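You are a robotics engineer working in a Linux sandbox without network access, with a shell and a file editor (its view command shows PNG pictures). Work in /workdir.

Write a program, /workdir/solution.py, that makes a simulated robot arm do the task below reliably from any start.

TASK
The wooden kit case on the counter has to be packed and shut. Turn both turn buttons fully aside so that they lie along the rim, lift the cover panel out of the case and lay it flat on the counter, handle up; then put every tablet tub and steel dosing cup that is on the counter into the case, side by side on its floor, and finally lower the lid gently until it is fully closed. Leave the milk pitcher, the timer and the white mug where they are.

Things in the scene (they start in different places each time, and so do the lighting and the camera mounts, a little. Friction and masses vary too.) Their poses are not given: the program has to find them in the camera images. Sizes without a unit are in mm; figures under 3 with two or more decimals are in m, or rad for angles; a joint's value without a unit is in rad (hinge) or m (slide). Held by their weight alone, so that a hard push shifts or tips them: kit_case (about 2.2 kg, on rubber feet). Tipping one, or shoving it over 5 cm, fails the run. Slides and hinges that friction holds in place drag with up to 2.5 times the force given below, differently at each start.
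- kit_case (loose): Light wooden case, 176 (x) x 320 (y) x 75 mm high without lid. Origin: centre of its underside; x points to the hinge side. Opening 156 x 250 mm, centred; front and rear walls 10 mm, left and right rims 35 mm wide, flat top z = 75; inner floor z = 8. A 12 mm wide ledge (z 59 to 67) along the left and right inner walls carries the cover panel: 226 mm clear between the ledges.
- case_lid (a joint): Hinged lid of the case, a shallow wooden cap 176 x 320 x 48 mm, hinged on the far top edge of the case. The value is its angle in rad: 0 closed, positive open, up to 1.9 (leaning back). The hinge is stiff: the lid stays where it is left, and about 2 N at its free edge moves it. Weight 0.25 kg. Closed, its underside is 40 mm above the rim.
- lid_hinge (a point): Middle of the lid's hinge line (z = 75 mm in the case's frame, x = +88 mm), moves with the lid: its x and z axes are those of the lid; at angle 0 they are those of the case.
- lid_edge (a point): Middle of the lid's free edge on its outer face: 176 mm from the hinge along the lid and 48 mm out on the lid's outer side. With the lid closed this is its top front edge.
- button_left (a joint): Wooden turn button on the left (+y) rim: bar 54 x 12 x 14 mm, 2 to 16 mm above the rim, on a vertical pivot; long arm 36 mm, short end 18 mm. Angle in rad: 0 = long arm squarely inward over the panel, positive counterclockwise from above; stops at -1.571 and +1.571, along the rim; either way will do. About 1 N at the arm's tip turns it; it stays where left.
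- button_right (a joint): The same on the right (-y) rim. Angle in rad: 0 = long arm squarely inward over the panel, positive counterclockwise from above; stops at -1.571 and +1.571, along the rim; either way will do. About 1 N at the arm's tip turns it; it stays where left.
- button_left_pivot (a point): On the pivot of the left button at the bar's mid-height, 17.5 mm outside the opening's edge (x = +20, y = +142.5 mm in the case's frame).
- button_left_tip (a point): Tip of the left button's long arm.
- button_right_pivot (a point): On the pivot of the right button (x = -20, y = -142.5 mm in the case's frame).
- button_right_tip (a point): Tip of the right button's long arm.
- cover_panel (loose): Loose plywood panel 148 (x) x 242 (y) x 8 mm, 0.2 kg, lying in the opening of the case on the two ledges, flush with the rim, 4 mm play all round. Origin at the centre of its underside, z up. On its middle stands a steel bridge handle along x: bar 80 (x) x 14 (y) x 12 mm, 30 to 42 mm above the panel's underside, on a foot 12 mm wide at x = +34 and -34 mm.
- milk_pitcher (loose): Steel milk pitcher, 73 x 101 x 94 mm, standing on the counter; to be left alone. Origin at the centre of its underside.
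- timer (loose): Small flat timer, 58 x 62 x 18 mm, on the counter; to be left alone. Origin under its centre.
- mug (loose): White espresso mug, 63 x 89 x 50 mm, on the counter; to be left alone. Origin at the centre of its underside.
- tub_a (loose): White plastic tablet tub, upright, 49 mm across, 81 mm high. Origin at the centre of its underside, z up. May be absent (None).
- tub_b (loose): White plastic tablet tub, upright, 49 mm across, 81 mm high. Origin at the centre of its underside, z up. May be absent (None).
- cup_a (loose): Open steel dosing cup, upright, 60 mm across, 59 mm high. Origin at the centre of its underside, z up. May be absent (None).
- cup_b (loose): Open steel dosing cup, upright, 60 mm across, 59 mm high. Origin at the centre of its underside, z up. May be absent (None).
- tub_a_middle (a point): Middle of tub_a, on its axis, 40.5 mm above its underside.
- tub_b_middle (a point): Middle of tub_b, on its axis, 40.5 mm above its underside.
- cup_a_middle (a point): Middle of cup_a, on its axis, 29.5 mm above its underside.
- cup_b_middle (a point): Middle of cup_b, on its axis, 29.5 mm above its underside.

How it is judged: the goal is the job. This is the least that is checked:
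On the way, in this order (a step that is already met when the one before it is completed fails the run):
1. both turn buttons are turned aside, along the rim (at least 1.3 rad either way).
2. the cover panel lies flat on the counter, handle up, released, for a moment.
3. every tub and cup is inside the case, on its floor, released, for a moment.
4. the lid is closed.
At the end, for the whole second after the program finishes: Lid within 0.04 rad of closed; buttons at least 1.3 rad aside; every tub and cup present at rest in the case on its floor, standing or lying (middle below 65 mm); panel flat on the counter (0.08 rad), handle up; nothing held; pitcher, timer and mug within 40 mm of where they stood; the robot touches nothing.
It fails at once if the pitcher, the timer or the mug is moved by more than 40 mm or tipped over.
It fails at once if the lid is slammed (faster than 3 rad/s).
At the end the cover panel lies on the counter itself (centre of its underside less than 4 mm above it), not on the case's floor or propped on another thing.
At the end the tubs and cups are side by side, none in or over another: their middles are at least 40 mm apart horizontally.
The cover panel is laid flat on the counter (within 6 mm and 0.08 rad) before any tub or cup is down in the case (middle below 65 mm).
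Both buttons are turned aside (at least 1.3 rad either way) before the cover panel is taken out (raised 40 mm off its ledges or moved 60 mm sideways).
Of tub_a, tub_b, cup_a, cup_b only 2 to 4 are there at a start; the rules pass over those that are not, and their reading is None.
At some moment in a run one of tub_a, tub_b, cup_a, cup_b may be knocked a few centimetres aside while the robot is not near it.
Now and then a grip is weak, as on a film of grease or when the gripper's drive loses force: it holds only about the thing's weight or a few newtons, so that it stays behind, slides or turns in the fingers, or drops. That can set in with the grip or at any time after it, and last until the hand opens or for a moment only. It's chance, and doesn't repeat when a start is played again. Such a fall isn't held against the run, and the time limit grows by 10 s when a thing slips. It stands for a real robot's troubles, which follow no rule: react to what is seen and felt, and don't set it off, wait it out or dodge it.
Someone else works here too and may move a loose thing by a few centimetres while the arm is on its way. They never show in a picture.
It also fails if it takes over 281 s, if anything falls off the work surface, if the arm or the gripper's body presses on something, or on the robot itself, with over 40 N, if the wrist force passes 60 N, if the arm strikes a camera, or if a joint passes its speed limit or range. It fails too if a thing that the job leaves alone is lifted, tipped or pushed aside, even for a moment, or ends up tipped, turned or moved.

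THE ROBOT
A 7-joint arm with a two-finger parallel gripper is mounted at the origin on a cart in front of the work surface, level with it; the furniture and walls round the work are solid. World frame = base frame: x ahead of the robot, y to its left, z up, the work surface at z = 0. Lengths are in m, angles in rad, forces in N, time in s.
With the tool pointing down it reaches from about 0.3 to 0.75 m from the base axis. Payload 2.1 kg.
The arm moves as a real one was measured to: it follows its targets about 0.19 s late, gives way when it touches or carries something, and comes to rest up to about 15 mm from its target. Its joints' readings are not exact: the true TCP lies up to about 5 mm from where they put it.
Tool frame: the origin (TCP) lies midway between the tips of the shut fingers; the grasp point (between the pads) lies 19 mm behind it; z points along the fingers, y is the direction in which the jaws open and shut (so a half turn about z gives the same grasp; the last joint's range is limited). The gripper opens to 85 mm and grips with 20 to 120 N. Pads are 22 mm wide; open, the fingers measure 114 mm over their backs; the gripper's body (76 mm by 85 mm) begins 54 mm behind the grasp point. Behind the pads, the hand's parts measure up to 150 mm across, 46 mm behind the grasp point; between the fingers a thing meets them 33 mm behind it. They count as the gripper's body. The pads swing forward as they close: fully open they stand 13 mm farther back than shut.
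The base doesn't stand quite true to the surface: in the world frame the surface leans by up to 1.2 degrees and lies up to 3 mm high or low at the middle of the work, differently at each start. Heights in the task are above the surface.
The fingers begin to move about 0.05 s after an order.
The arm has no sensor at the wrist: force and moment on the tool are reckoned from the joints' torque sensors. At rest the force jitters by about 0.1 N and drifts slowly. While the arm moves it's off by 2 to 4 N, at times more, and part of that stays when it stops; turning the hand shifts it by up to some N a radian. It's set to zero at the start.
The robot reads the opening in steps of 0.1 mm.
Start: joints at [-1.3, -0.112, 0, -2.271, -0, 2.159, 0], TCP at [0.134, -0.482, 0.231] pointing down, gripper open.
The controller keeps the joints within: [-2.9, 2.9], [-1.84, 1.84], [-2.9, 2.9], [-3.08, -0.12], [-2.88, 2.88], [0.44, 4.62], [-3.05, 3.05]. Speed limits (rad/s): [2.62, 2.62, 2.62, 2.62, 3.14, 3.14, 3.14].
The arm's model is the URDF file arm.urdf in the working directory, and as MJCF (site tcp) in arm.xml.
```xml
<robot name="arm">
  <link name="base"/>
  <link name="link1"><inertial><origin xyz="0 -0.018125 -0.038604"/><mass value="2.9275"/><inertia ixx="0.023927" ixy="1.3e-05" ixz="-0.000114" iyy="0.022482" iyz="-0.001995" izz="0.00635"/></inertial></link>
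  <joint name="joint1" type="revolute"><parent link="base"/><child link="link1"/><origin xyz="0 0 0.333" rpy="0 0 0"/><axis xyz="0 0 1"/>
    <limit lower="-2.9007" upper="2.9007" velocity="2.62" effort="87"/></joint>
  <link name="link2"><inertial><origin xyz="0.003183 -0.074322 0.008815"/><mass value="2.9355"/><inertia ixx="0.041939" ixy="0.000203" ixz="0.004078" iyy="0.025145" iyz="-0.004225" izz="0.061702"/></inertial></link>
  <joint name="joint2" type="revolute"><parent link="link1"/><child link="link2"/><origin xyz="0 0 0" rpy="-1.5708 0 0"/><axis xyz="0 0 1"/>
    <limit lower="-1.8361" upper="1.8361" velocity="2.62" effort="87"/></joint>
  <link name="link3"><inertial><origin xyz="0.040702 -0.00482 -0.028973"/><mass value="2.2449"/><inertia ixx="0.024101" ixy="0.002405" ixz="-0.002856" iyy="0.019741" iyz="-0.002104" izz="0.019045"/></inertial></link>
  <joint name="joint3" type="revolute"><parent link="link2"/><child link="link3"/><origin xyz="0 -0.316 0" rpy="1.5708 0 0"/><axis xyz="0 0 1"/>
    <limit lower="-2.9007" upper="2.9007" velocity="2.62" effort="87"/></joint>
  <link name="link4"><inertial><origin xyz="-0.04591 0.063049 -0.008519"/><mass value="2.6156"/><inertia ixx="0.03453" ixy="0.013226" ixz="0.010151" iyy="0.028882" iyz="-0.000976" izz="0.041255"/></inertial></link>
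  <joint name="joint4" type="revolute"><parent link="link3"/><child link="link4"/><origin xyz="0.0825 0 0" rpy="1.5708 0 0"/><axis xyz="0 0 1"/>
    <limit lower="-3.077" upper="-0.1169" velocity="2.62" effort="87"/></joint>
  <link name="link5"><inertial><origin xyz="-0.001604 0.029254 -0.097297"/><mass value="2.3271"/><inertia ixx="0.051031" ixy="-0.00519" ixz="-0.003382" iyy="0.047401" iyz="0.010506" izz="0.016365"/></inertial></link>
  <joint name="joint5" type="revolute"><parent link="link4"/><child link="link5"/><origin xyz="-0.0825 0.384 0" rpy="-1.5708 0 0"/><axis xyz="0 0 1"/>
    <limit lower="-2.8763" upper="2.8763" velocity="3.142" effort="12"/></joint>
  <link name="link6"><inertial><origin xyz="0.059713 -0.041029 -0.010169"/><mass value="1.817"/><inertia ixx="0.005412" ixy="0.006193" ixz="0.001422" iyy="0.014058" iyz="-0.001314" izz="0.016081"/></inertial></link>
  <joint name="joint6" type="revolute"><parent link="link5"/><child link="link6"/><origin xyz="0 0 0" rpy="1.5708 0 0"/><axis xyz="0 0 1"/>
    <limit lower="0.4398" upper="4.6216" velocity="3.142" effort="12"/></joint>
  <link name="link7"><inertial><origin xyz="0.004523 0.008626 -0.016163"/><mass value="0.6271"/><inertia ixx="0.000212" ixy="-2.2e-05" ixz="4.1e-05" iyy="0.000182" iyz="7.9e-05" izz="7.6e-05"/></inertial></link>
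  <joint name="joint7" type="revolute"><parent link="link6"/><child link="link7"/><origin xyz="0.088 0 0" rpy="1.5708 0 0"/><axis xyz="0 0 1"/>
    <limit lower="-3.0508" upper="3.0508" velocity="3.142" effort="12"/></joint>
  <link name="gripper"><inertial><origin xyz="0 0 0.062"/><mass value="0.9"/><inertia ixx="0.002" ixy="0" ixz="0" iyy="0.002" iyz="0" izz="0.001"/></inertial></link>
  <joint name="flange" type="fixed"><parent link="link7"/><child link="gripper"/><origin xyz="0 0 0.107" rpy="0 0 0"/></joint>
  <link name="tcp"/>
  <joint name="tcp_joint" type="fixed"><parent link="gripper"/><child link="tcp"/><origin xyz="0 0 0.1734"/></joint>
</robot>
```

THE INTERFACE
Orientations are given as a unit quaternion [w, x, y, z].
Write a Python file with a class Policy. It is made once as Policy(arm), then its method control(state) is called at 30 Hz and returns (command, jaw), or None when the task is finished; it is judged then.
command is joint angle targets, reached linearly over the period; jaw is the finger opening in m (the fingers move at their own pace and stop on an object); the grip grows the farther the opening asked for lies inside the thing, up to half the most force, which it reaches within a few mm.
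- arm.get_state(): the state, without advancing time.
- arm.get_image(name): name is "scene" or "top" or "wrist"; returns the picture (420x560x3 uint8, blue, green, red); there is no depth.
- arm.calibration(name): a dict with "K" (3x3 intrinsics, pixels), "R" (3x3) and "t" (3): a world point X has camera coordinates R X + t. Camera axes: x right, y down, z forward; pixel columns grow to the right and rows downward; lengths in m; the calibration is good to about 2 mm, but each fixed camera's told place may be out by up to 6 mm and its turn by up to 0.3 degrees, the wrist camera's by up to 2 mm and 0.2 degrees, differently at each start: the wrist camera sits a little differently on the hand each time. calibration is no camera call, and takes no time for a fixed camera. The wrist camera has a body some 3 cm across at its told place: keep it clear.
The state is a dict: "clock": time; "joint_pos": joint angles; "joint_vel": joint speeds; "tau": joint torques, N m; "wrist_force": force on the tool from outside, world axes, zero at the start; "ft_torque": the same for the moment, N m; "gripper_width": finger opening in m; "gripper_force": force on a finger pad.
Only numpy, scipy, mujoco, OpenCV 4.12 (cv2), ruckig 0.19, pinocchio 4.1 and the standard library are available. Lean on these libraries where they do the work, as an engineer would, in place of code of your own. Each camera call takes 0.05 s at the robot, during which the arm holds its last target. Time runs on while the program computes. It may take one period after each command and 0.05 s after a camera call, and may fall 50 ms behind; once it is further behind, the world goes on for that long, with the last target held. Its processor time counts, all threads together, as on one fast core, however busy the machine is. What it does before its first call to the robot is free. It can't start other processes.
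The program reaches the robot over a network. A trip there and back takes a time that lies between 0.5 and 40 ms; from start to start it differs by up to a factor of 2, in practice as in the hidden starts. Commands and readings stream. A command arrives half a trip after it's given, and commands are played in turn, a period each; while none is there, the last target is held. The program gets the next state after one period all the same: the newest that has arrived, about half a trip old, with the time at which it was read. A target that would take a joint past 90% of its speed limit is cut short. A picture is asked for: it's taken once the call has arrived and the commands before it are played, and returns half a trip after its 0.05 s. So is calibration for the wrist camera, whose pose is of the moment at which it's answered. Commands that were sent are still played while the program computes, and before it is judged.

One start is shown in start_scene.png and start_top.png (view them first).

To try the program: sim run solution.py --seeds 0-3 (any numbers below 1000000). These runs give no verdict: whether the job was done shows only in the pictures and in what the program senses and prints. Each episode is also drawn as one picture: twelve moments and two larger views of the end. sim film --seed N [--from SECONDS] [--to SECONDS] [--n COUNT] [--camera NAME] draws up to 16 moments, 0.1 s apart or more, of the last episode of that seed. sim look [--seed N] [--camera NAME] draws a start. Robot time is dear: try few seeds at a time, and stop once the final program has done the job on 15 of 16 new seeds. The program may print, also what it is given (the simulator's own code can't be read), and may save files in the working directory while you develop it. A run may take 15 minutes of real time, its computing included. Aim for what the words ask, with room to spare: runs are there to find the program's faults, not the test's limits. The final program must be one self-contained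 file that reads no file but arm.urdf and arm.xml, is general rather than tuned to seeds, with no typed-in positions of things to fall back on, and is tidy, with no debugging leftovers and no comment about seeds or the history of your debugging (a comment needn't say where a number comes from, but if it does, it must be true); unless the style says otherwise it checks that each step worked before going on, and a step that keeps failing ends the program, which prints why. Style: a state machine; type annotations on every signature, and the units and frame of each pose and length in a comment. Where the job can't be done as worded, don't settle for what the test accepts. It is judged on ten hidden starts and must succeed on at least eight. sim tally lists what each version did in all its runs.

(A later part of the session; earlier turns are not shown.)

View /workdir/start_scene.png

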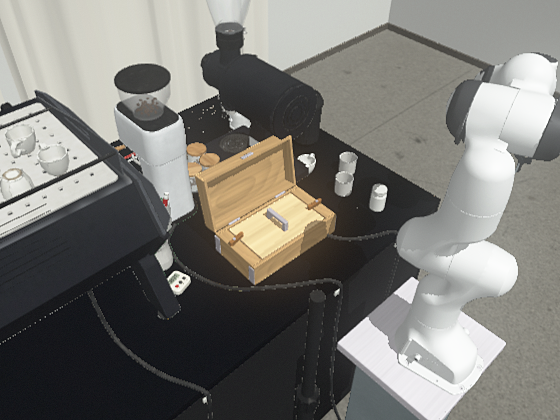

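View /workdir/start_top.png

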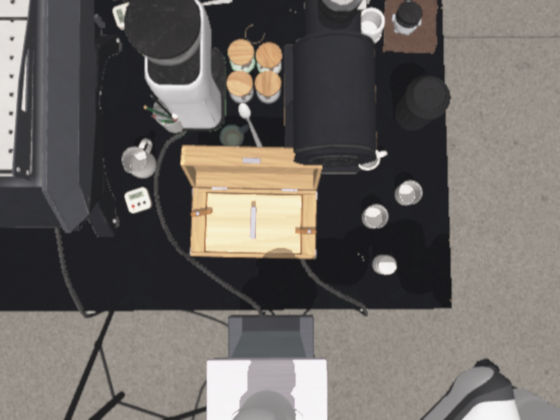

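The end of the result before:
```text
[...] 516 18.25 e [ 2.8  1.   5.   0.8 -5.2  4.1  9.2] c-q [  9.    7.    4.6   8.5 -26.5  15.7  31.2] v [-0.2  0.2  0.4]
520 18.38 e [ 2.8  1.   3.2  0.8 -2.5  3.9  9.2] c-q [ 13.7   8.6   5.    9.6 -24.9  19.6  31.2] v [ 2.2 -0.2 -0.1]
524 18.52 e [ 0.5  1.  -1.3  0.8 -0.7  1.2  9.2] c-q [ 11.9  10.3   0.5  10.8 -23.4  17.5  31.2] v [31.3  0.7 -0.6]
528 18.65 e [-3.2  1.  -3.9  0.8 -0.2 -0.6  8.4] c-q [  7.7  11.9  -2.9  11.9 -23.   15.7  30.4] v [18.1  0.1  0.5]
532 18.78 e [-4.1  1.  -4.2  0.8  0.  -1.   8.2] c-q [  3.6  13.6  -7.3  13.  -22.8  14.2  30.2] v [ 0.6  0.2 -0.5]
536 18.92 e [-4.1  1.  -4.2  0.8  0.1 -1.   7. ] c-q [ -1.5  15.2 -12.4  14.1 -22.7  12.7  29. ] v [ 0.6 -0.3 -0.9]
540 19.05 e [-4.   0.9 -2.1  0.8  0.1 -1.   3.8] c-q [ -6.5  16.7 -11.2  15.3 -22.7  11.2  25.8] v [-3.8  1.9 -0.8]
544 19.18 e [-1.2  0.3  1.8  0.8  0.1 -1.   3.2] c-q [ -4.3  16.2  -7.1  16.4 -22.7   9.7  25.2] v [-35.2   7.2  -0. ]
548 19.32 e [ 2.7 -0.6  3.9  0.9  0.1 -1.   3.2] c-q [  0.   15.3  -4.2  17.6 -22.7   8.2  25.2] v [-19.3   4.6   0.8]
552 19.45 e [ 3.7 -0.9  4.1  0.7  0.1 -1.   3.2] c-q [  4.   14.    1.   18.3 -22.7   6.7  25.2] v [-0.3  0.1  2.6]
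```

```bash
cd /workdir; cat > dev/id3.py <<'E'
import pickle,numpy as np,mujoco,glob
from scipy.optimize import least_squares
np.set_printoptions(linewidth=200,suppress=True,precision=3)
m=mujoco.MjModel.from_xml_path('arm.xml');d=mujoco.MjData(m)
runs=[]
log,_=pickle.load(open('data/p1.pkl','rb'));runs.append([(l[0],l[1]) for l in log])
for f in sorted(glob.glob('data/p2_*')):
    log,_=pickle.load(open(f,'rb'));runs.append([(l[0],l[3]) for l in log])
D=[]
for r in runs:
    t=np.array([l[0]['clock'] for l in r]);q=np.array([l[0]['joint_pos'] for l in r]);v=np.array([l[0]['joint_vel'] for l in r]);c=np.array([l[1] for l in r]);tau=np.array([l[0]['tau'] for l in r])
    a=np.gradient(v,t,axis=0);Ma=[];Js=[];G=[]
    for i in range(len(t)):
        d.qpos[:]=q[i];d.qvel[:]=0;mujoco.mj_forward(m,d);g=d.qfrc_bias.copy();d.qvel[:]=v[i];mujoco.mj_forward(m,d);x=np.zeros(7);mujoco.mj_mulM(m,d,x,a[i].copy());Ma.append(x+d.qfrc_bias-g);G.append(g)
        J=np.zeros((6,7));mujoco.mj_jacSite(m,d,J[:3],J[3:],0)
        Jf=np.zeros((6,7));mujoco.mj_jacBody(m,d,Jf[:3],Jf[3:],m.nbody-1);Js.append((J,Jf))
    D.append((t,q,v,c,np.array(Ma),np.array(Js),tau-np.array(G)))
for which in (0,1):
 for dl in (0.02,.04,.06,.08,.1):
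  A=[];b=[];T=[]
  for t,q,v,c,Ma,Js,tau in D:
    e=np.column_stack([np.interp(t-dl,t,c[:,j]) for j in range(7)])-q
    J=Js[:,which];Tt=np.einsum('nki,nkj->nij',J[:,:3],J[:,:3]);Rr=np.einsum('nki,nkj->nij',J[:,3:],J[:,3:])
    mv=lambda M,x:np.einsum('nij,nj->ni',M,x)
    for j in range(7):
        k=np.abs(v[:,j])>0.02;I=np.eye(7)[j]
        A.append(np.c_[e[:,[j]]*I,-v[:,[j]]*I,-np.sign(v[:,[j]])*I,np.ones((len(t),1))*I,mv(Tt,e)[:,j],mv(Rr,e)[:,j],-mv(Tt,v)[:,j],-mv(Rr,v)[:,j]][k]);b.append(Ma[k,j]);T.append(tau[k,j])
  A=np.vstack(A);b=np.concatenate(b);T=np.concatenate(T)
  for nm,y in(('Ma',b),('tau',T)):
    x=np.linalg.lstsq(A,y,rcond=None)[0]
    print(which,dl,nm,'rms %.3f of %.3f'%(np.std(A@x-y),y.std()),'K',x[:7].round(1),'D',x[7:14].round(1),'f',x[14:21].round(2),'X',x[28:].round(1))
E
python3 dev/id3.py
```

```text
0 0.02 Ma rms 0.296 of 0.851 K [15.3 26.2 37.5 -1.7 12.4  7.3  1. ] D [4.2 6.4 1.9 0.3 1.7 1.5 0.2] f [0.23 0.5  0.32 0.21 0.47 0.24 0.07] X [151.6   2.9  23.1   0.6]
0 0.02 tau rms 0.930 of 1.676 K [25.  30.4 43.9  1.7 12.4  4.9  1.1] D [7.2 7.2 0.7 0.4 1.5 1.4 0.2] f [-1.02 -0.39 -0.27 -0.51 -0.41 -0.61 -0.37] X [137.    3.6  18.1   0.8]
0 0.04 Ma rms 0.273 of 0.851 K [19.7 29.4 39.4 -1.2 15.6 10.4  1.4] D [4.7 6.9 3.  0.5 2.2 1.9 0.3] f [0.29 0.56 0.33 0.26 0.54 0.32 0.09] X [173.    3.8  24.2   0.8]
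0 0.04 tau rms 0.922 of 1.676 K [32.  33.9 47.   2.8 15.5  7.6  1.5] D [8.1 7.7 1.8 0.7 1.9 1.8 0.3] f [-0.95 -0.33 -0.25 -0.46 -0.34 -0.54 -0.36] X [156.4   4.3  18.9   0.9]
0 0.06 Ma rms 0.249 of 0.851 K [25.7 33.2 41.8 -0.5 20.6 15.2  2.1] D [5.4 7.4 4.  0.8 2.8 2.5 0.4] f [0.37 0.64 0.36 0.32 0.65 0.45 0.11] X [198.8   5.1  25.1   1. ]
0 0.06 tau rms 0.914 of 1.676 K [41.6 38.  50.8  4.3 20.5 11.8  2.2] D [9.2 8.2 3.  1.2 2.5 2.4 0.4] f [-0.85 -0.26 -0.22 -0.39 -0.23 -0.43 -0.34] X [180.    5.4  19.6   1. ]
0 0.08 Ma rms 0.228 of 0.851 K [34.1 37.9 45.1  0.6 28.8 22.9  3.5] D [6.1 8.  5.1 1.2 3.6 3.3 0.5] f [0.47 0.72 0.39 0.39 0.83 0.64 0.15] X [229.8   6.9  25.5   1.2]
0 0.08 tau rms 0.908 of 1.676 K [55.2 42.9 55.3  6.2 28.6 18.7  3.3] D [10.5  8.7  4.2  1.7  3.4  3.1  0.5] f [-0.72 -0.17 -0.18 -0.31 -0.05 -0.26 -0.3 ] X [208.5   6.8  20.    1.2]
0 0.1 Ma rms 0.217 of 0.851 K [46.6 44.3 50.6  2.2 44.4 35.2  6. ] D [7.2 8.7 6.6 1.8 5.2 4.5 0.8] f [0.61 0.83 0.44 0.49 1.18 0.93 0.22] X [267.4   8.8  25.4   1.4]
0 0.1 tau rms 0.903 of 1.676 K [75.5 49.2 61.9  8.6 44.4 30.1  5.1] D [12.2  9.4  5.7  2.3  4.9  4.3  0.7] f [-0.54 -0.06 -0.12 -0.21  0.3   0.   -0.25] X [244.5   8.4  20.    1.4]
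1 0.02 Ma rms 0.262 of 0.851 K [ 7.9 16.5 27.4  2.2  7.5  5.2  0.2] D [ 2.5  4.6 -0.8  1.1  1.2  1.   0.1] f [0.2  0.51 0.38 0.24 0.24 0.13 0.11] X [180.2   5.3  29.8   0.9]
1 0.02 tau rms 0.920 of 1.676 K [18.8 21.8 40.   5.9  7.7  2.9  0.4] D [ 6.   5.9 -1.   1.3  1.1  0.9  0.2] f [-1.04 -0.39 -0.19 -0.49 -0.63 -0.71 -0.33] X [161.1   5.7  23.1   1. ]
1 0.04 Ma rms 0.230 of 0.851 K [10.7 17.9 29.   4.   9.2  6.8  0.6] D [2.9 4.9 0.3 1.6 1.4 1.2 0.2] f [0.25 0.57 0.39 0.3  0.28 0.17 0.13] X [208.8   6.6  31.7   1.1]
1 0.04 tau rms 0.910 of 1.676 K [24.3 23.8 43.6  8.5  9.5  4.1  0.7] D [6.8 6.2 0.2 2.  1.3 1.1 0.2] f [-0.98 -0.32 -0.16 -0.42 -0.58 -0.67 -0.31] X [186.7   6.9  24.6   1.2]
1 0.06 Ma rms 0.192 of 0.851 K [14.6 19.6 31.4  6.9 11.8  9.2  1.3] D [3.3 5.3 1.4 2.3 1.6 1.4 0.3] f [0.32 0.65 0.42 0.39 0.34 0.24 0.17] X [244.2   8.4  33.5   1.3]
1 0.06 tau rms 0.899 of 1.676 K [32.1 26.1 48.  12.2 12.   5.9  1.4] D [7.7 6.7 1.5 2.9 1.5 1.3 0.3] f [-0.89 -0.25 -0.12 -0.32 -0.52 -0.62 -0.28] X [218.7   8.4  26.    1.4]
1 0.08 Ma rms 0.147 of 0.851 K [20.7 21.8 34.8 11.1 15.7 12.8  2.8] D [4.  5.7 2.8 3.2 2.  1.7 0.5] f [0.42 0.74 0.47 0.51 0.44 0.34 0.23] X [287.5  10.9  34.9   1.6]
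1 0.08 tau rms 0.889 of 1.676 K [43.6 28.8 53.5 17.4 16.   8.7  2.6] D [8.9 7.2 3.  3.9 1.9 1.5 0.5] f [-0.77 -0.16 -0.06 -0.2  -0.42 -0.54 -0.23] X [258.8  10.6  27.1   1.6]
1 0.1 Ma rms 0.095 of 0.851 K [31.  25.  40.8 17.4 23.1 18.3  5.8] D [5.  6.5 4.6 4.5 2.6 2.2 0.9] f [0.56 0.85 0.54 0.67 0.62 0.48 0.32] X [342.5  14.1  35.8   1.9]
1 0.1 tau rms 0.879 of 1.676 K [61.5 32.1 61.2 24.8 23.5 13.4  4.8] D [10.5  7.8  4.8  5.4  2.6  1.9  0.8] f [-0.58 -0.04  0.02 -0.03 -0.24 -0.43 -0.16] X [312.   13.3  28.2   1.8]
```

```bash
cd /workdir; sed -i 's/for which in (0,1)/for which in (1,)/; s/(0.02,.04,.06,.08,.1)/(.105,.11,.115,.12,.125,.13,.14)/; s/(("Ma",b),("tau",T))/(("Ma",b),)/' dev/id3.py; sed -i "s/(('Ma',b),('tau',T))/(('Ma',b),)/; s/'X',x\[28:\]/'b',x[21:28].round(2),'X',x[28:]/" dev/id3.py; python3 dev/id3.py
```

```text
1 0.105 Ma rms 0.083 of 0.851 K [33.7 25.8 42.4 19.2 25.6 19.8  6.8] D [5.2 6.6 5.  4.9 2.8 2.2 1. ] f [0.6  0.88 0.56 0.71 0.68 0.52 0.35] b [-0.1   0.8   0.16 -0.69 -0.07 -0.18  0.  ] X [357.7  15.   35.8   2. ]
1 0.11 Ma rms 0.073 of 0.851 K [36.8 26.8 44.2 21.2 28.7 21.4  7.8] D [5.4 6.9 5.5 5.2 3.1 2.3 1.1] f [0.64 0.91 0.58 0.76 0.75 0.56 0.38] b [-0.1   0.83  0.18 -0.72 -0.07 -0.18  0.  ] X [373.9  16.   35.8   2.1]
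1 0.115 Ma rms 0.068 of 0.851 K [40.3 28.  46.3 23.4 32.4 23.1  8.9] D [5.7 7.1 6.1 5.6 3.3 2.4 1.2] f [0.68 0.95 0.6  0.8  0.84 0.6  0.41] b [-0.1   0.87  0.19 -0.76 -0.07 -0.19 -0.  ] X [391.3  16.9  35.7   2.1]
1 0.12 Ma rms 0.071 of 0.851 K [44.1 29.2 48.7 25.7 36.7 24.9  9.9] D [5.9 7.4 6.7 6.  3.7 2.5 1.3] f [0.73 0.99 0.63 0.86 0.94 0.64 0.44] b [-0.11  0.91  0.21 -0.8  -0.08 -0.2  -0.  ] X [409.8  17.8  35.6   2.2]
1 0.125 Ma rms 0.084 of 0.851 K [48.2 30.7 51.4 28.1 41.5 26.7 10.8] D [6.2 7.7 7.4 6.4 4.  2.5 1.3] f [0.79 1.03 0.65 0.92 1.05 0.68 0.46] b [-0.11  0.95  0.23 -0.84 -0.08 -0.21 -0.01] X [429.6  18.7  35.4   2.2]
1 0.13 Ma rms 0.106 of 0.851 K [52.4 32.4 54.5 30.7 46.2 28.4 11.3] D [6.4 8.  8.2 6.8 4.3 2.6 1.4] f [0.85 1.08 0.68 0.98 1.15 0.72 0.48] b [-0.1   1.    0.25 -0.88 -0.08 -0.21 -0.01] X [450.5  19.5  35.1   2.2]
1 0.14 Ma rms 0.156 of 0.851 K [59.3 35.9 60.5 35.6 49.8 31.2 11.2] D [6.6 8.6 9.7 7.5 4.2 2.5 1.2] f [0.95 1.17 0.73 1.09 1.24 0.79 0.49] b [-0.1   1.09  0.29 -0.97 -0.09 -0.23 -0.01] X [492.8  20.9  34.    2.2]
```

```bash
cd /workdir; python3 - <<'E'
s=open('src/c_motion.py').read()
a=s.index('LAG = ');b=s.index('TURN_RADIUS')
s=s[:a]+'''# The arm's response, fitted to logged moves: springs and dampers on the joints and on the flange,
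# dry friction in the joints, and a delay.
JOINT_SPRING = np.array([40.0, 29.0, 47.0, 24.0, 33.0, 24.0, 9.0])    # N m/rad
JOINT_DAMPER = np.array([5.7, 7.1, 6.0, 5.6, 3.3, 2.4, 1.2])          # N m s/rad
JOINT_FRICTION = np.array([0.68, 0.95, 0.6, 0.8, 0.8, 0.6, 0.41])     # N m
FLANGE_SPRING = np.repeat([400.0, 17.0], 3)                           # N/m, N m/rad
FLANGE_DAMPER = np.repeat([36.0, 2.1], 3)                             # N s/m, N m s/rad
DELAY = 3                   # ticks
FRICTION_SHARE = 0.8        # of the friction is fed forward; all of it would make the joints hunt
SERVO_GAIN = 1.5            # 1/s, of the integral that takes up loads
SERVO_TRIM = 0.06           # rad, limit of that integral
'''+s[b:]
a=s.index('    def command');b=s.index('    def forward')
s=s[:a]+'''    def command(self) -> tuple[Array, float]:
        """Joint targets (rad) and jaw opening (m) that make the soft arm follow the plan."""
        before, now, after = self.plan[-3], self.plan[-2], self.plan[-1]
        velocity = (after - before) / (2 * PERIOD)
        error = self.plan[0] - self.state["joint_pos"]
        self.trim += PERIOD * SERVO_GAIN * (error - np.clip(error, -0.0005, 0.0005))
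        self.trim = np.clip(self.trim, -SERVO_TRIM, SERVO_TRIM)

        self.data.qpos[:] = now
        mujoco.mj_forward(self.model, self.data)
        flange, torque = np.zeros((6, 7)), np.zeros(7)
        mujoco.mj_jacBody(self.model, self.data, flange[:3], flange[3:], self.model.nbody - 1)
        mujoco.mj_mulM(self.model, self.data, torque, (after - 2 * now + before) / PERIOD ** 2)
        torque += (np.diag(JOINT_DAMPER) + flange.T * FLANGE_DAMPER @ flange) @ velocity
        torque += FRICTION_SHARE * JOINT_FRICTION * np.tanh(velocity / 0.01 + error / 0.003)
        spring = np.diag(JOINT_SPRING) + flange.T * FLANGE_SPRING @ flange
        joints = now + np.linalg.solve(spring, torque) + self.trim
        low, high = self.model.jnt_range.T
        return np.clip(joints, low + 0.05, high - 0.05), self.jaw

'''+s[b:]
s=s.replace("        self.slack = np.zeros(7)                       # rad, fed forward against stiction\n","")
s=s.replace("self.plan: deque[Array] = deque(maxlen=3)      # rad, the latest planned joint angles","self.plan: deque[Array] = deque(maxlen=DELAY + 2)   # rad, the latest planned joint angles")
s=s.replace('["joint_pos"])] * 3)','["joint_pos"])] * self.plan.maxlen)')
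open('src/c_motion.py','w').write(s)
E
cat > dev/plant.py <<'E'
import numpy as np,mujoco,sys
src=open('src/a_head.py').read()+open('dev/p2tail.py').read().split('import pickle')[0]+open('src/c_motion.py').read()
tail='import pickle'+open('dev/p2tail.py').read().split('import pickle')[1]
tail=tail.replace("if pic: s.pics","if 0: s.pics").replace("fn='/workdir","#")
def run(delay=0.115,fs=1.0,subs=()):
    s=src
    for a,b in subs: assert a in s,a; s=s.replace(a,b)
    import types; mod=types.ModuleType('x'); sys.modules['x']=mod; G=mod.__dict__; exec(s+tail,G)
    m=mujoco.MjModel.from_xml_path('arm.xml');d=mujoco.MjData(m);m.opt.timestep=1/600;m.opt.noslip_iterations=3
    m.dof_frictionloss[:]=G['JOINT_FRICTION']*fs
    d.qpos[:]=[-1.3,-.112,0,-2.271,0,2.159,0];P=G['Policy'](None);T=[-1,-1e-3];C=[d.qpos.copy()]*2
    J=np.zeros((6,7))
    while 1:
        c=P.control(dict(clock=d.time,joint_pos=d.qpos.copy(),joint_vel=d.qvel.copy(),wrist_force=np.zeros(3),gripper_width=0.))
        if c is None:break
        T.append(d.time);C.append(c[0]);CC=np.array(C[-12:])
        for i in range(20):
            mujoco.mj_step1(m,d);mujoco.mj_jacBody(m,d,J[:3],J[3:],m.nbody-1)
            e=np.array([np.interp(d.time-delay,T[-12:],CC[:,j]) for j in range(7)])-d.qpos
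            d.qfrc_applied[:]=d.qfrc_bias+G['JOINT_SPRING']*e-G['JOINT_DAMPER']*d.qvel+J.T@(G['FLANGE_SPRING']*(J@e)-G['FLANGE_DAMPER']*(J@d.qvel))+J[2]*-1.8
            mujoco.mj_step2(m,d)
if __name__=='__main__':
  for k in [dict(),dict(delay=.085),dict(delay=.14),dict(fs=.8),dict(fs=1.3)]:
    print(k);run(**k)
E
python3 dev/plant.py
```

```text
{}
[0.46, -0.33, 0.24] True track 5.4 dF 0.0 settle 1.00 [ 1.4  0.5 -0.3  4.3  1. ]
[0.5, -0.34, 0.14] True track 4.1 dF 0.0 settle 1.00 [ 0.4 -0.8 -1.1  3.6  1. ]
[0.5, -0.34, 0.2] True track 1.9 dF 0.0 settle 0.03 [0.1 0.7 0.7 0.3 2.2]
[0.49, 0, 0.28] True track 5.5 dF 0.0 settle 1.00 [-1.6  1.2  0.2 -3.6 -1.9]
[0.49, 0.1, 0.2] True track 4.8 dF 0.0 settle 0.90 [-0.4  1.3 -0.5  1.9  2. ]
[0.49, 0.1, 0.16] True track 1.5 dF 0.0 settle 0.03 [ 0.1  0.5  0.   0.5 -0.4]
[0.49, 0.09, 0.16] True track 1.6 dF 0.0 settle 0.10 [ 0.6 -0.6 -1.2 -3.4 -2.1]
hunt [0.29598347 0.08288307 0.91345636]
{'delay': 0.085}
[0.46, -0.33, 0.24] True track 5.0 dF 0.0 settle 0.60 [-1.2 -0.8  0.1 -5.3  1.9]
[0.5, -0.34, 0.14] True track 2.9 dF 0.0 settle 0.23 [ 0.6  0.6  1.2 -1.8 -3.2]
[0.5, -0.34, 0.2] True track 1.5 dF 0.0 settle 0.03 [ 0.4  0.5 -1.2  2.   2.4]
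[0.49, 0, 0.28] True track 3.5 dF 0.0 settle 0.47 [-0.  -1.2 -0.9 -0.1  1.3]
[0.49, 0.1, 0.2] True track 2.6 dF 0.0 settle 1.00 [ 0.2 -0.9  1.2  0.6 -0.5]
[0.49, 0.1, 0.16] True track 1.5 dF 0.0 settle 0.03 [ 0.   1.1  0.4  1.5 -0.5]
[0.49, 0.09, 0.16] True track 1.4 dF 0.0 settle 0.03 [ 0.4  0.7 -1.1 -3.9 -2.2]
hunt [0.27179556 0.51080961 0.79746829]
{'delay': 0.14}
[0.46, -0.33, 0.24] True track 11.4 dF 0.0 settle 1.00 [ 2.9 -0.3 -0.4  7.5  0.9]
[0.5, -0.34, 0.14] True track 10.0 dF 0.0 settle 1.00 [ 0.4 -0.2 -1.6  3.9  4.7]
[0.5, -0.34, 0.2] True track 3.6 dF 0.0 settle 1.00 [-0.3  0.3  1.9 -0.3  0.3]
[0.49, 0, 0.28] True track 14.0 dF 0.0 settle 1.00 [-1.6  0.7  0.4 -1.4 -3. ]
[0.49, 0.1, 0.2] True track 9.9 dF 0.0 settle 1.00 [-0.2  1.8 -0.8 -4.9  4.2]
[0.49, 0.1, 0.16] True track 2.3 dF 0.0 settle 0.03 [ 0.1  0.5 -0.5  3.8 -0.5]
[0.49, 0.09, 0.16] True track 1.7 dF 0.0 settle 0.17 [ 0.7 -0.8 -1.  -1.8 -1.9]
hunt [0.30335263 0.18165273 0.75163309]
{'fs': 0.8}
[0.46, -0.33, 0.24] True track 5.1 dF 0.0 settle 1.00 [ 1.4  0.2 -0.2  4.2  0.6]
[0.5, -0.34, 0.14] True track 3.5 dF 0.0 settle 0.03 [ 0.2 -0.4 -1.4  3.9  2.3]
[0.5, -0.34, 0.2] True track 2.2 dF 0.0 settle 0.03 [0.1 0.6 0.3 1.1 0.5]
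[0.49, 0, 0.28] True track 4.6 dF 0.0 settle 1.00 [-1.2  0.9  0.3 -0.7 -1.7]
[0.49, 0.1, 0.2] True track 3.5 dF 0.0 settle 0.90 [-0.3  0.9 -1.1 -0.5  0.7]
[0.49, 0.1, 0.16] True track 1.5 dF 0.0 settle 0.03 [ 0.2  0.5 -0.   1.5 -0.5]
[0.49, 0.09, 0.16] True track 1.0 dF 0.0 settle 0.03 [ 0.  -0.9 -0.3 -0.2 -1.6]
hunt [0.12259544 0.21526273 0.12311642]
{'fs': 1.3}
[0.46, -0.33, 0.24] True track 6.2 dF 0.0 settle 1.00 [ 1.2  0.9 -0.5  4.6  1.1]
[0.5, -0.34, 0.14] True track 4.8 dF 0.0 settle 1.00 [ 0.2 -1.1 -1.9  3.  -2.3]
[0.5, -0.34, 0.2] True track 3.8 dF 0.0 settle 0.27 [-0.2  1.   1.   1.5  5.1]
[0.49, 0, 0.28] True track 7.5 dF 0.0 settle 1.00 [-1.6  2.   0.6 -2.7  0.3]
[0.49, 0.1, 0.2] True track 5.9 dF 0.0 settle 1.00 [-1.1  1.3  0.1  3.  -0.1]
[0.49, 0.1, 0.16] True track 1.8 dF 0.0 settle 0.03 [ 0.1  0.8 -0.1  0.2 -0.3]
[0.49, 0.09, 0.16] True track 1.8 dF 0.0 settle 0.77 [ 0.8 -0.1 -1.2 -0.8 -2.1]
hunt [0.34207744 0.62053004 0.92262749]
```

```bash
cd /workdir; cat > dev/sweep.py <<'E'
import sys,io,re,contextlib,numpy as np; sys.path.insert(0,'dev'); from plant import run
from multiprocessing import Pool
def f(a):
    e0,sh,g=a;o=io.StringIO()
    with contextlib.redirect_stdout(o):
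        for k in [dict(),dict(delay=.095),dict(delay=.135),dict(fs=.85),dict(fs=1.2)]:
            run(subs=[('error / 0.003','error / %g'%e0),('SHARE = 0.8','SHARE = %g'%sh),('GAIN = 1.5','GAIN = %g'%g)],**k)
    t=o.getvalue();st=np.array(re.findall(r'settle (\S+)',t),float);er=np.array([np.linalg.norm(np.array(x.split(),float)[:3]) for x in re.findall(r'settle \S+ \[(.*?)\]',t)])
    return a,st.mean().round(2),er.mean().round(2),er.max().round(2)
with Pool(4) as p:
    for r in p.map(f,[(e,s,g) for e in(.003,.006,.012) for s in (.6,.8) for g in (.8,1.5)]):print(r)
E
OMP_NUM_THREADS=1 python3 dev/sweep.py
```

```text
((0.003, 0.6, 0.8), np.float64(0.62), np.float64(1.92), np.float64(5.19))
((0.003, 0.6, 1.5), np.float64(0.62), np.float64(1.62), np.float64(3.14))
((0.003, 0.8, 0.8), np.float64(0.41), np.float64(1.66), np.float64(4.06))
((0.003, 0.8, 1.5), np.float64(0.5), np.float64(1.4), np.float64(2.64))
((0.006, 0.6, 0.8), np.float64(0.67), np.float64(2.0), np.float64(5.32))
((0.006, 0.6, 1.5), np.float64(0.66), np.float64(1.74), np.float64(3.31))
((0.006, 0.8, 0.8), np.float64(0.46), np.float64(1.76), np.float64(4.39))
((0.006, 0.8, 1.5), np.float64(0.59), np.float64(1.6), np.float64(2.83))
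((0.012, 0.6, 0.8), np.float64(0.74), np.float64(2.09), np.float64(5.76))
((0.012, 0.6, 1.5), np.float64(0.71), np.float64(1.84), np.float64(3.57))
((0.012, 0.8, 0.8), np.float64(0.52), np.float64(1.85), np.float64(5.1))
((0.012, 0.8, 1.5), np.float64(0.62), np.float64(1.75), np.float64(3.55))
```

```bash
cd /workdir; cat src/a_head.py src/c_motion.py dev/p2tail.py > dev/probe2.py; sim run dev/probe2.py --seeds 5-6
cat > dev/m5.py <<'E'
import pickle,cv2,numpy as np,glob
rows=[]
for f in sorted(glob.glob('data/p2_*'))+sorted(glob.glob('data/old/p2_*'))[:2]:
    _,p=pickle.load(open(f,'rb')); rows.append(np.hstack([cv2.resize(x['wrist'][0],None,fx=.7,fy=.7,interpolation=cv2.INTER_AREA) for x in p]))
cv2.imwrite('pics/w.png',np.vstack(rows))
E
python3 dev/m5.py
```

View /workdir/pics/w.png

```text
seed 5: ran (15.72 s)
  peaks (forces smoothed over 0.04 s; joint_speed as a share of its limit): {'wrist_N': 1.31, 'joint_speed': 0.3}
  printed:
    [0.46, -0.33, 0.24] True track 3.9 dF 2.9 settle 0.87 [0.6 1.3 0.  4.8 0.9]
    [0.5, -0.34, 0.14] True track 2.3 dF 2.1 settle 0.03 [ 0.5  0.1 -0.6  4.1 -0.3]
    [0.5, -0.34, 0.2] True track 3.9 dF 2.0 settle 0.03 [ 0.6  1.  -0.1  1.7  2.5]
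    [0.49, 0, 0.28] True track 3.6 dF 3.2 settle 0.90 [-1.4  0.5  0.4 -0.7  0. ]
    [0.49, 0.1, 0.2] True track 2.1 dF 2.6 settle 0.07 [-0.5  0.7 -0.5  1.3 -0.2]
    [0.49, 0.1, 0.16] True track 1.7 dF 2.5 settle 0.03 [-0.1  1.   0.2  1.3  0. ]
    [0.49, 0.09, 0.16] True track 1.2 dF 2.4 settle 0.03 [ 0.2 -0.5 -1.  -2.5 -2. ]
    hunt [0.22305792 0.22863111 0.75738097]
    /workdir/data/p2_1799222373635423383.pkl
seed 6: ran (17.88 s)
  peaks (forces smoothed over 0.04 s; joint_speed as a share of its limit): {'wrist_N': 1.3, 'joint_speed': 0.31}
  printed:
    [0.46, -0.33, 0.24] True track 5.4 dF 4.2 settle 0.97 [1.1 1.  0.1 6.6 1. ]
    [0.5, -0.34, 0.14] True track 3.6 dF 2.9 settle 1.00 [ 0.4  0.1 -1.6  4.5  0.8]
    [0.5, -0.34, 0.2] True track 3.1 dF 2.8 settle 0.03 [0.4 1.1 0.5 0.5 2.1]
    [0.49, 0, 0.28] True track 5.8 dF 3.3 settle 1.00 [-1.7  1.1  0.1 -2.7 -2.2]
    [0.49, 0.1, 0.2] True track 4.8 dF 3.8 settle 1.00 [-0.6  1.6 -1.1  1.8  1.6]
    [0.49, 0.1, 0.16] True track 2.0 dF 2.2 settle 0.03 [0.1 0.8 0.3 1.3 0.1]
    [0.49, 0.09, 0.16] True track 1.3 dF 1.5 settle 0.03 [ 0.4 -0.8 -0.9 -2.5 -1.9]
    hunt [0.21519893 0.22021858 0.75335434]
    /workdir/data/p2_1799222376158684478.pkl
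seed 5 drawn, picture: /workdir/pics/film_20_5.png
seed 6 drawn, picture: /workdir/pics/film_20_6.png
2 run
```

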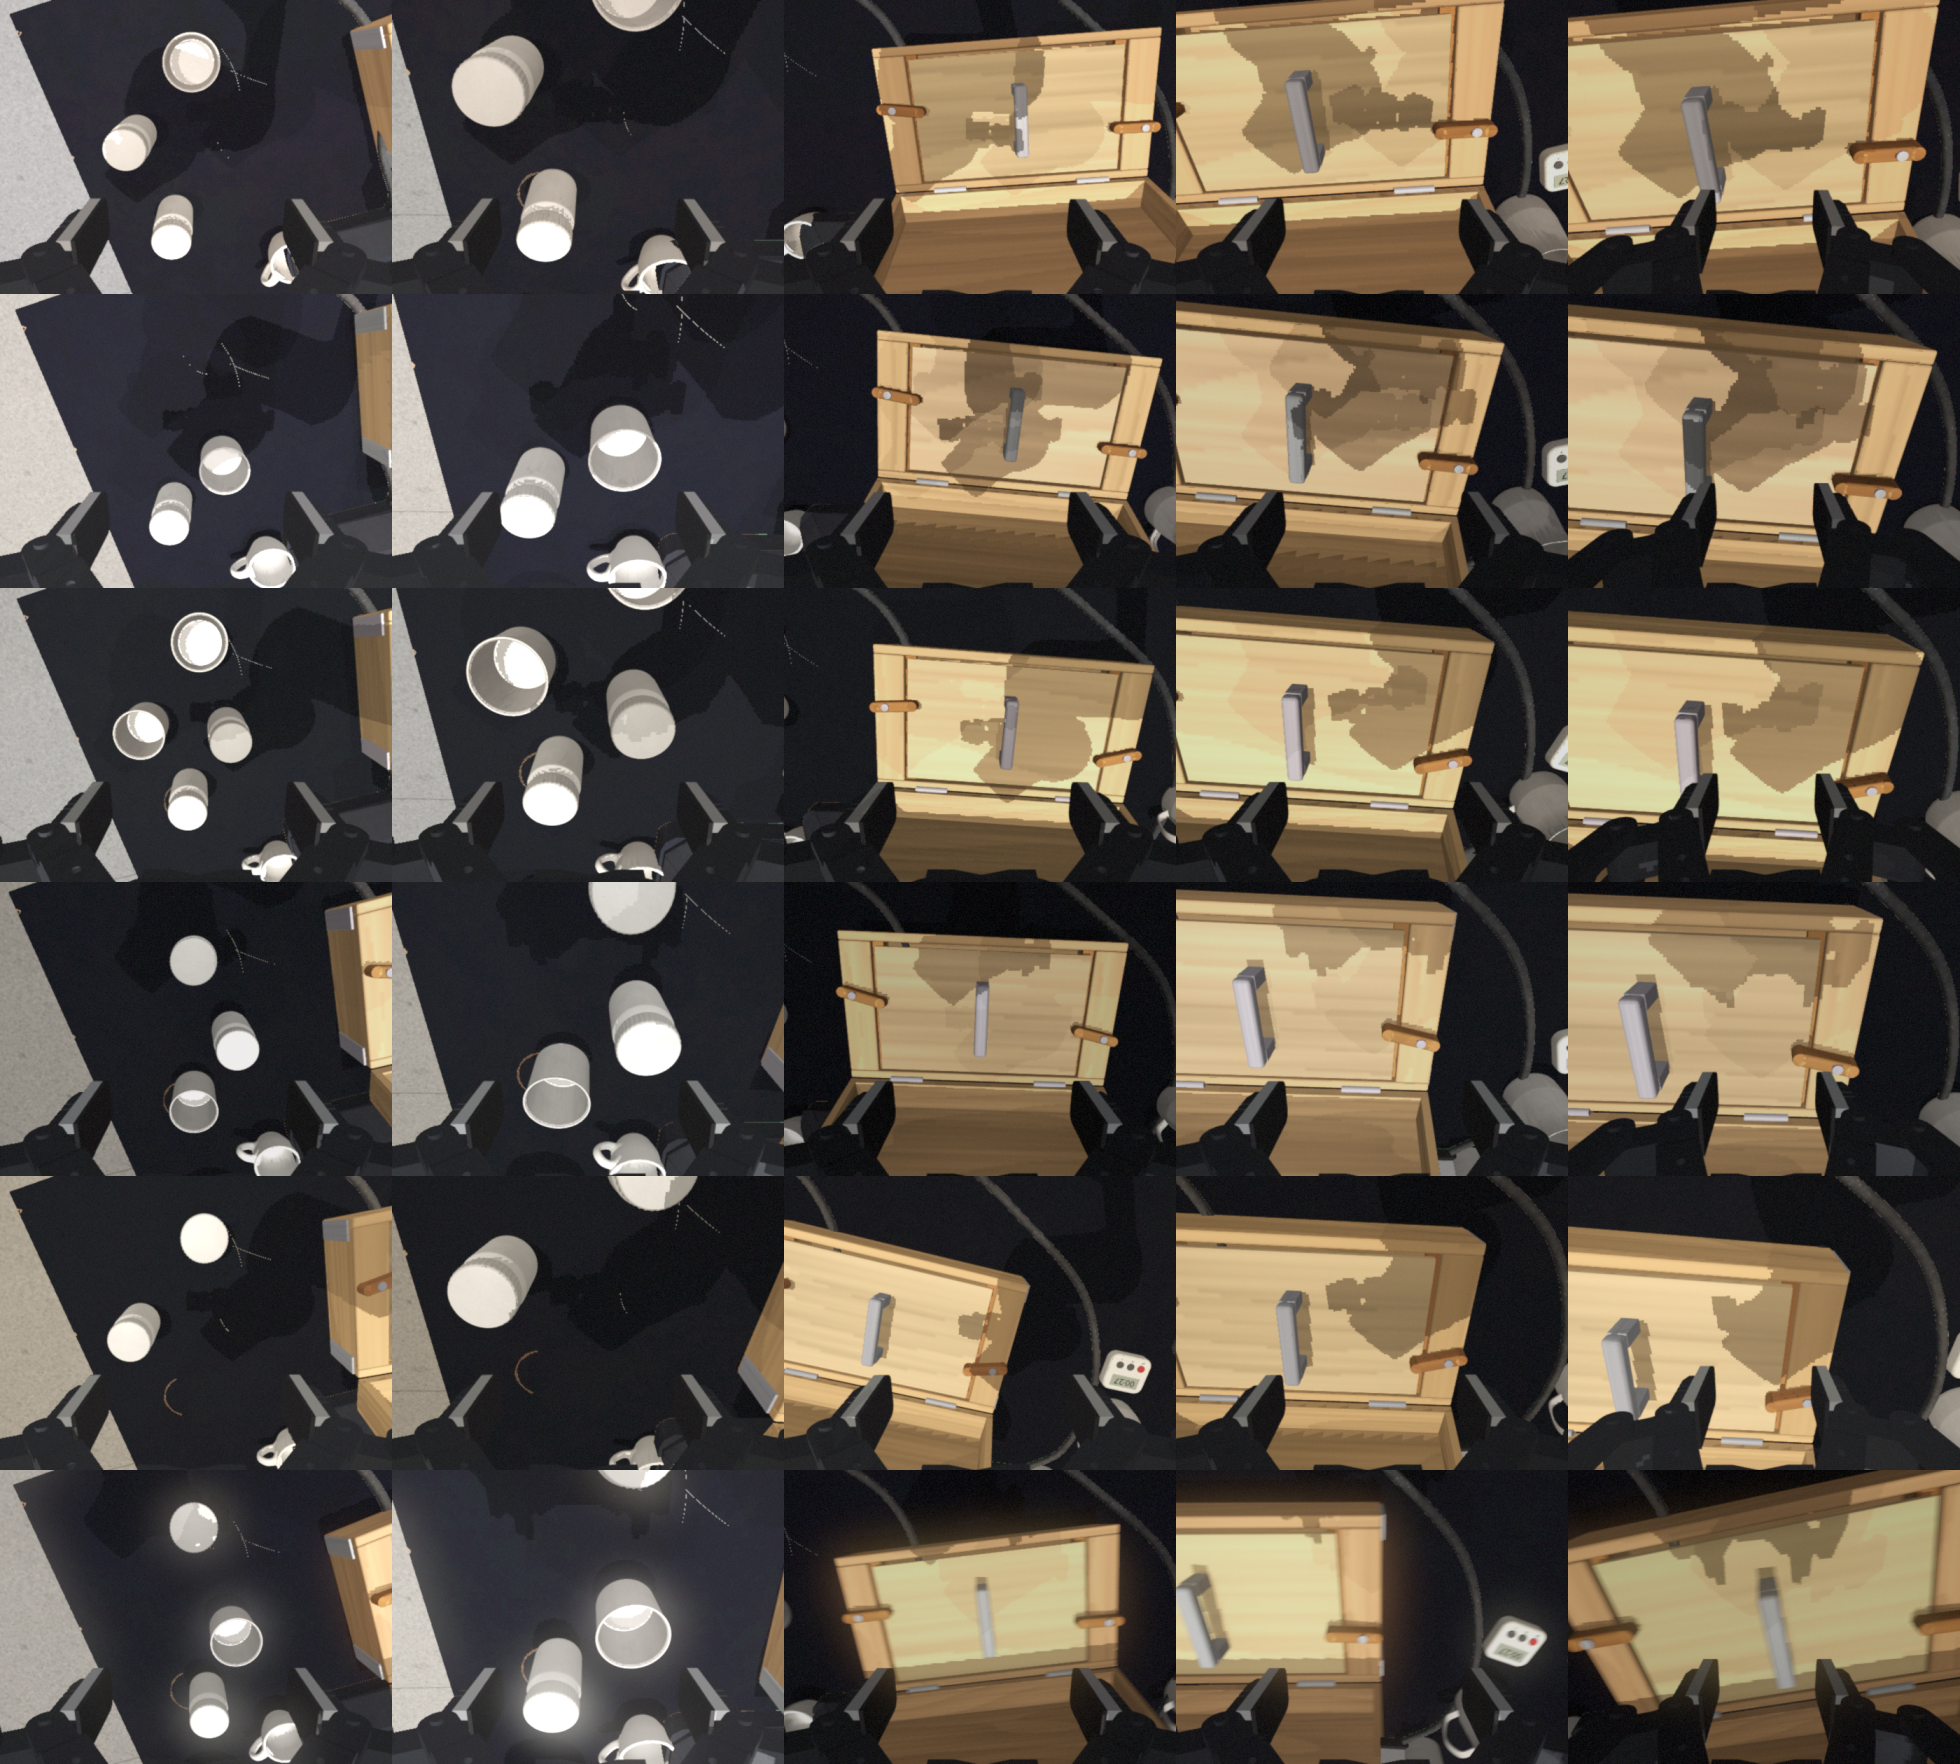

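```bash
cd /workdir; cat > dev/m6.py <<'E'
import pickle,cv2,numpy as np,glob
rows=[]
for f in sorted(glob.glob('data/p2_*'))+sorted(glob.glob('data/old/p2_*'))[:2]:
    _,p=pickle.load(open(f,'rb')); r=[]
    for im,k in ((p[2]['wrist'][0],0),(p[2]['wrist'][0],1),(p[1]['wrist'][0],0),(p[0]['top'][0],0),(p[0]['scene'][0],0)):
        B,G,R=cv2.split(im.astype('f4'))
        x=(R-B)/(R+10)*2 if k==0 else (R-G)/(R+10)*2.5
        o=cv2.applyColorMap((np.clip(x,0,1)*255).astype('u1'),cv2.COLORMAP_TURBO); o[R<45]=0
        r.append(cv2.resize(o,None,fx=.7,fy=.7,interpolation=cv2.INTER_AREA))
    rows.append(np.hstack(r))
bar=cv2.applyColorMap(np.tile((np.arange(1960)//196*25.5+12).astype('u1'),(20,1)),cv2.COLORMAP_TURBO)
cv2.imwrite('pics/w.png',np.vstack(rows+[bar]))
E
python3 dev/m6.py
```

View /workdir/pics/w.png

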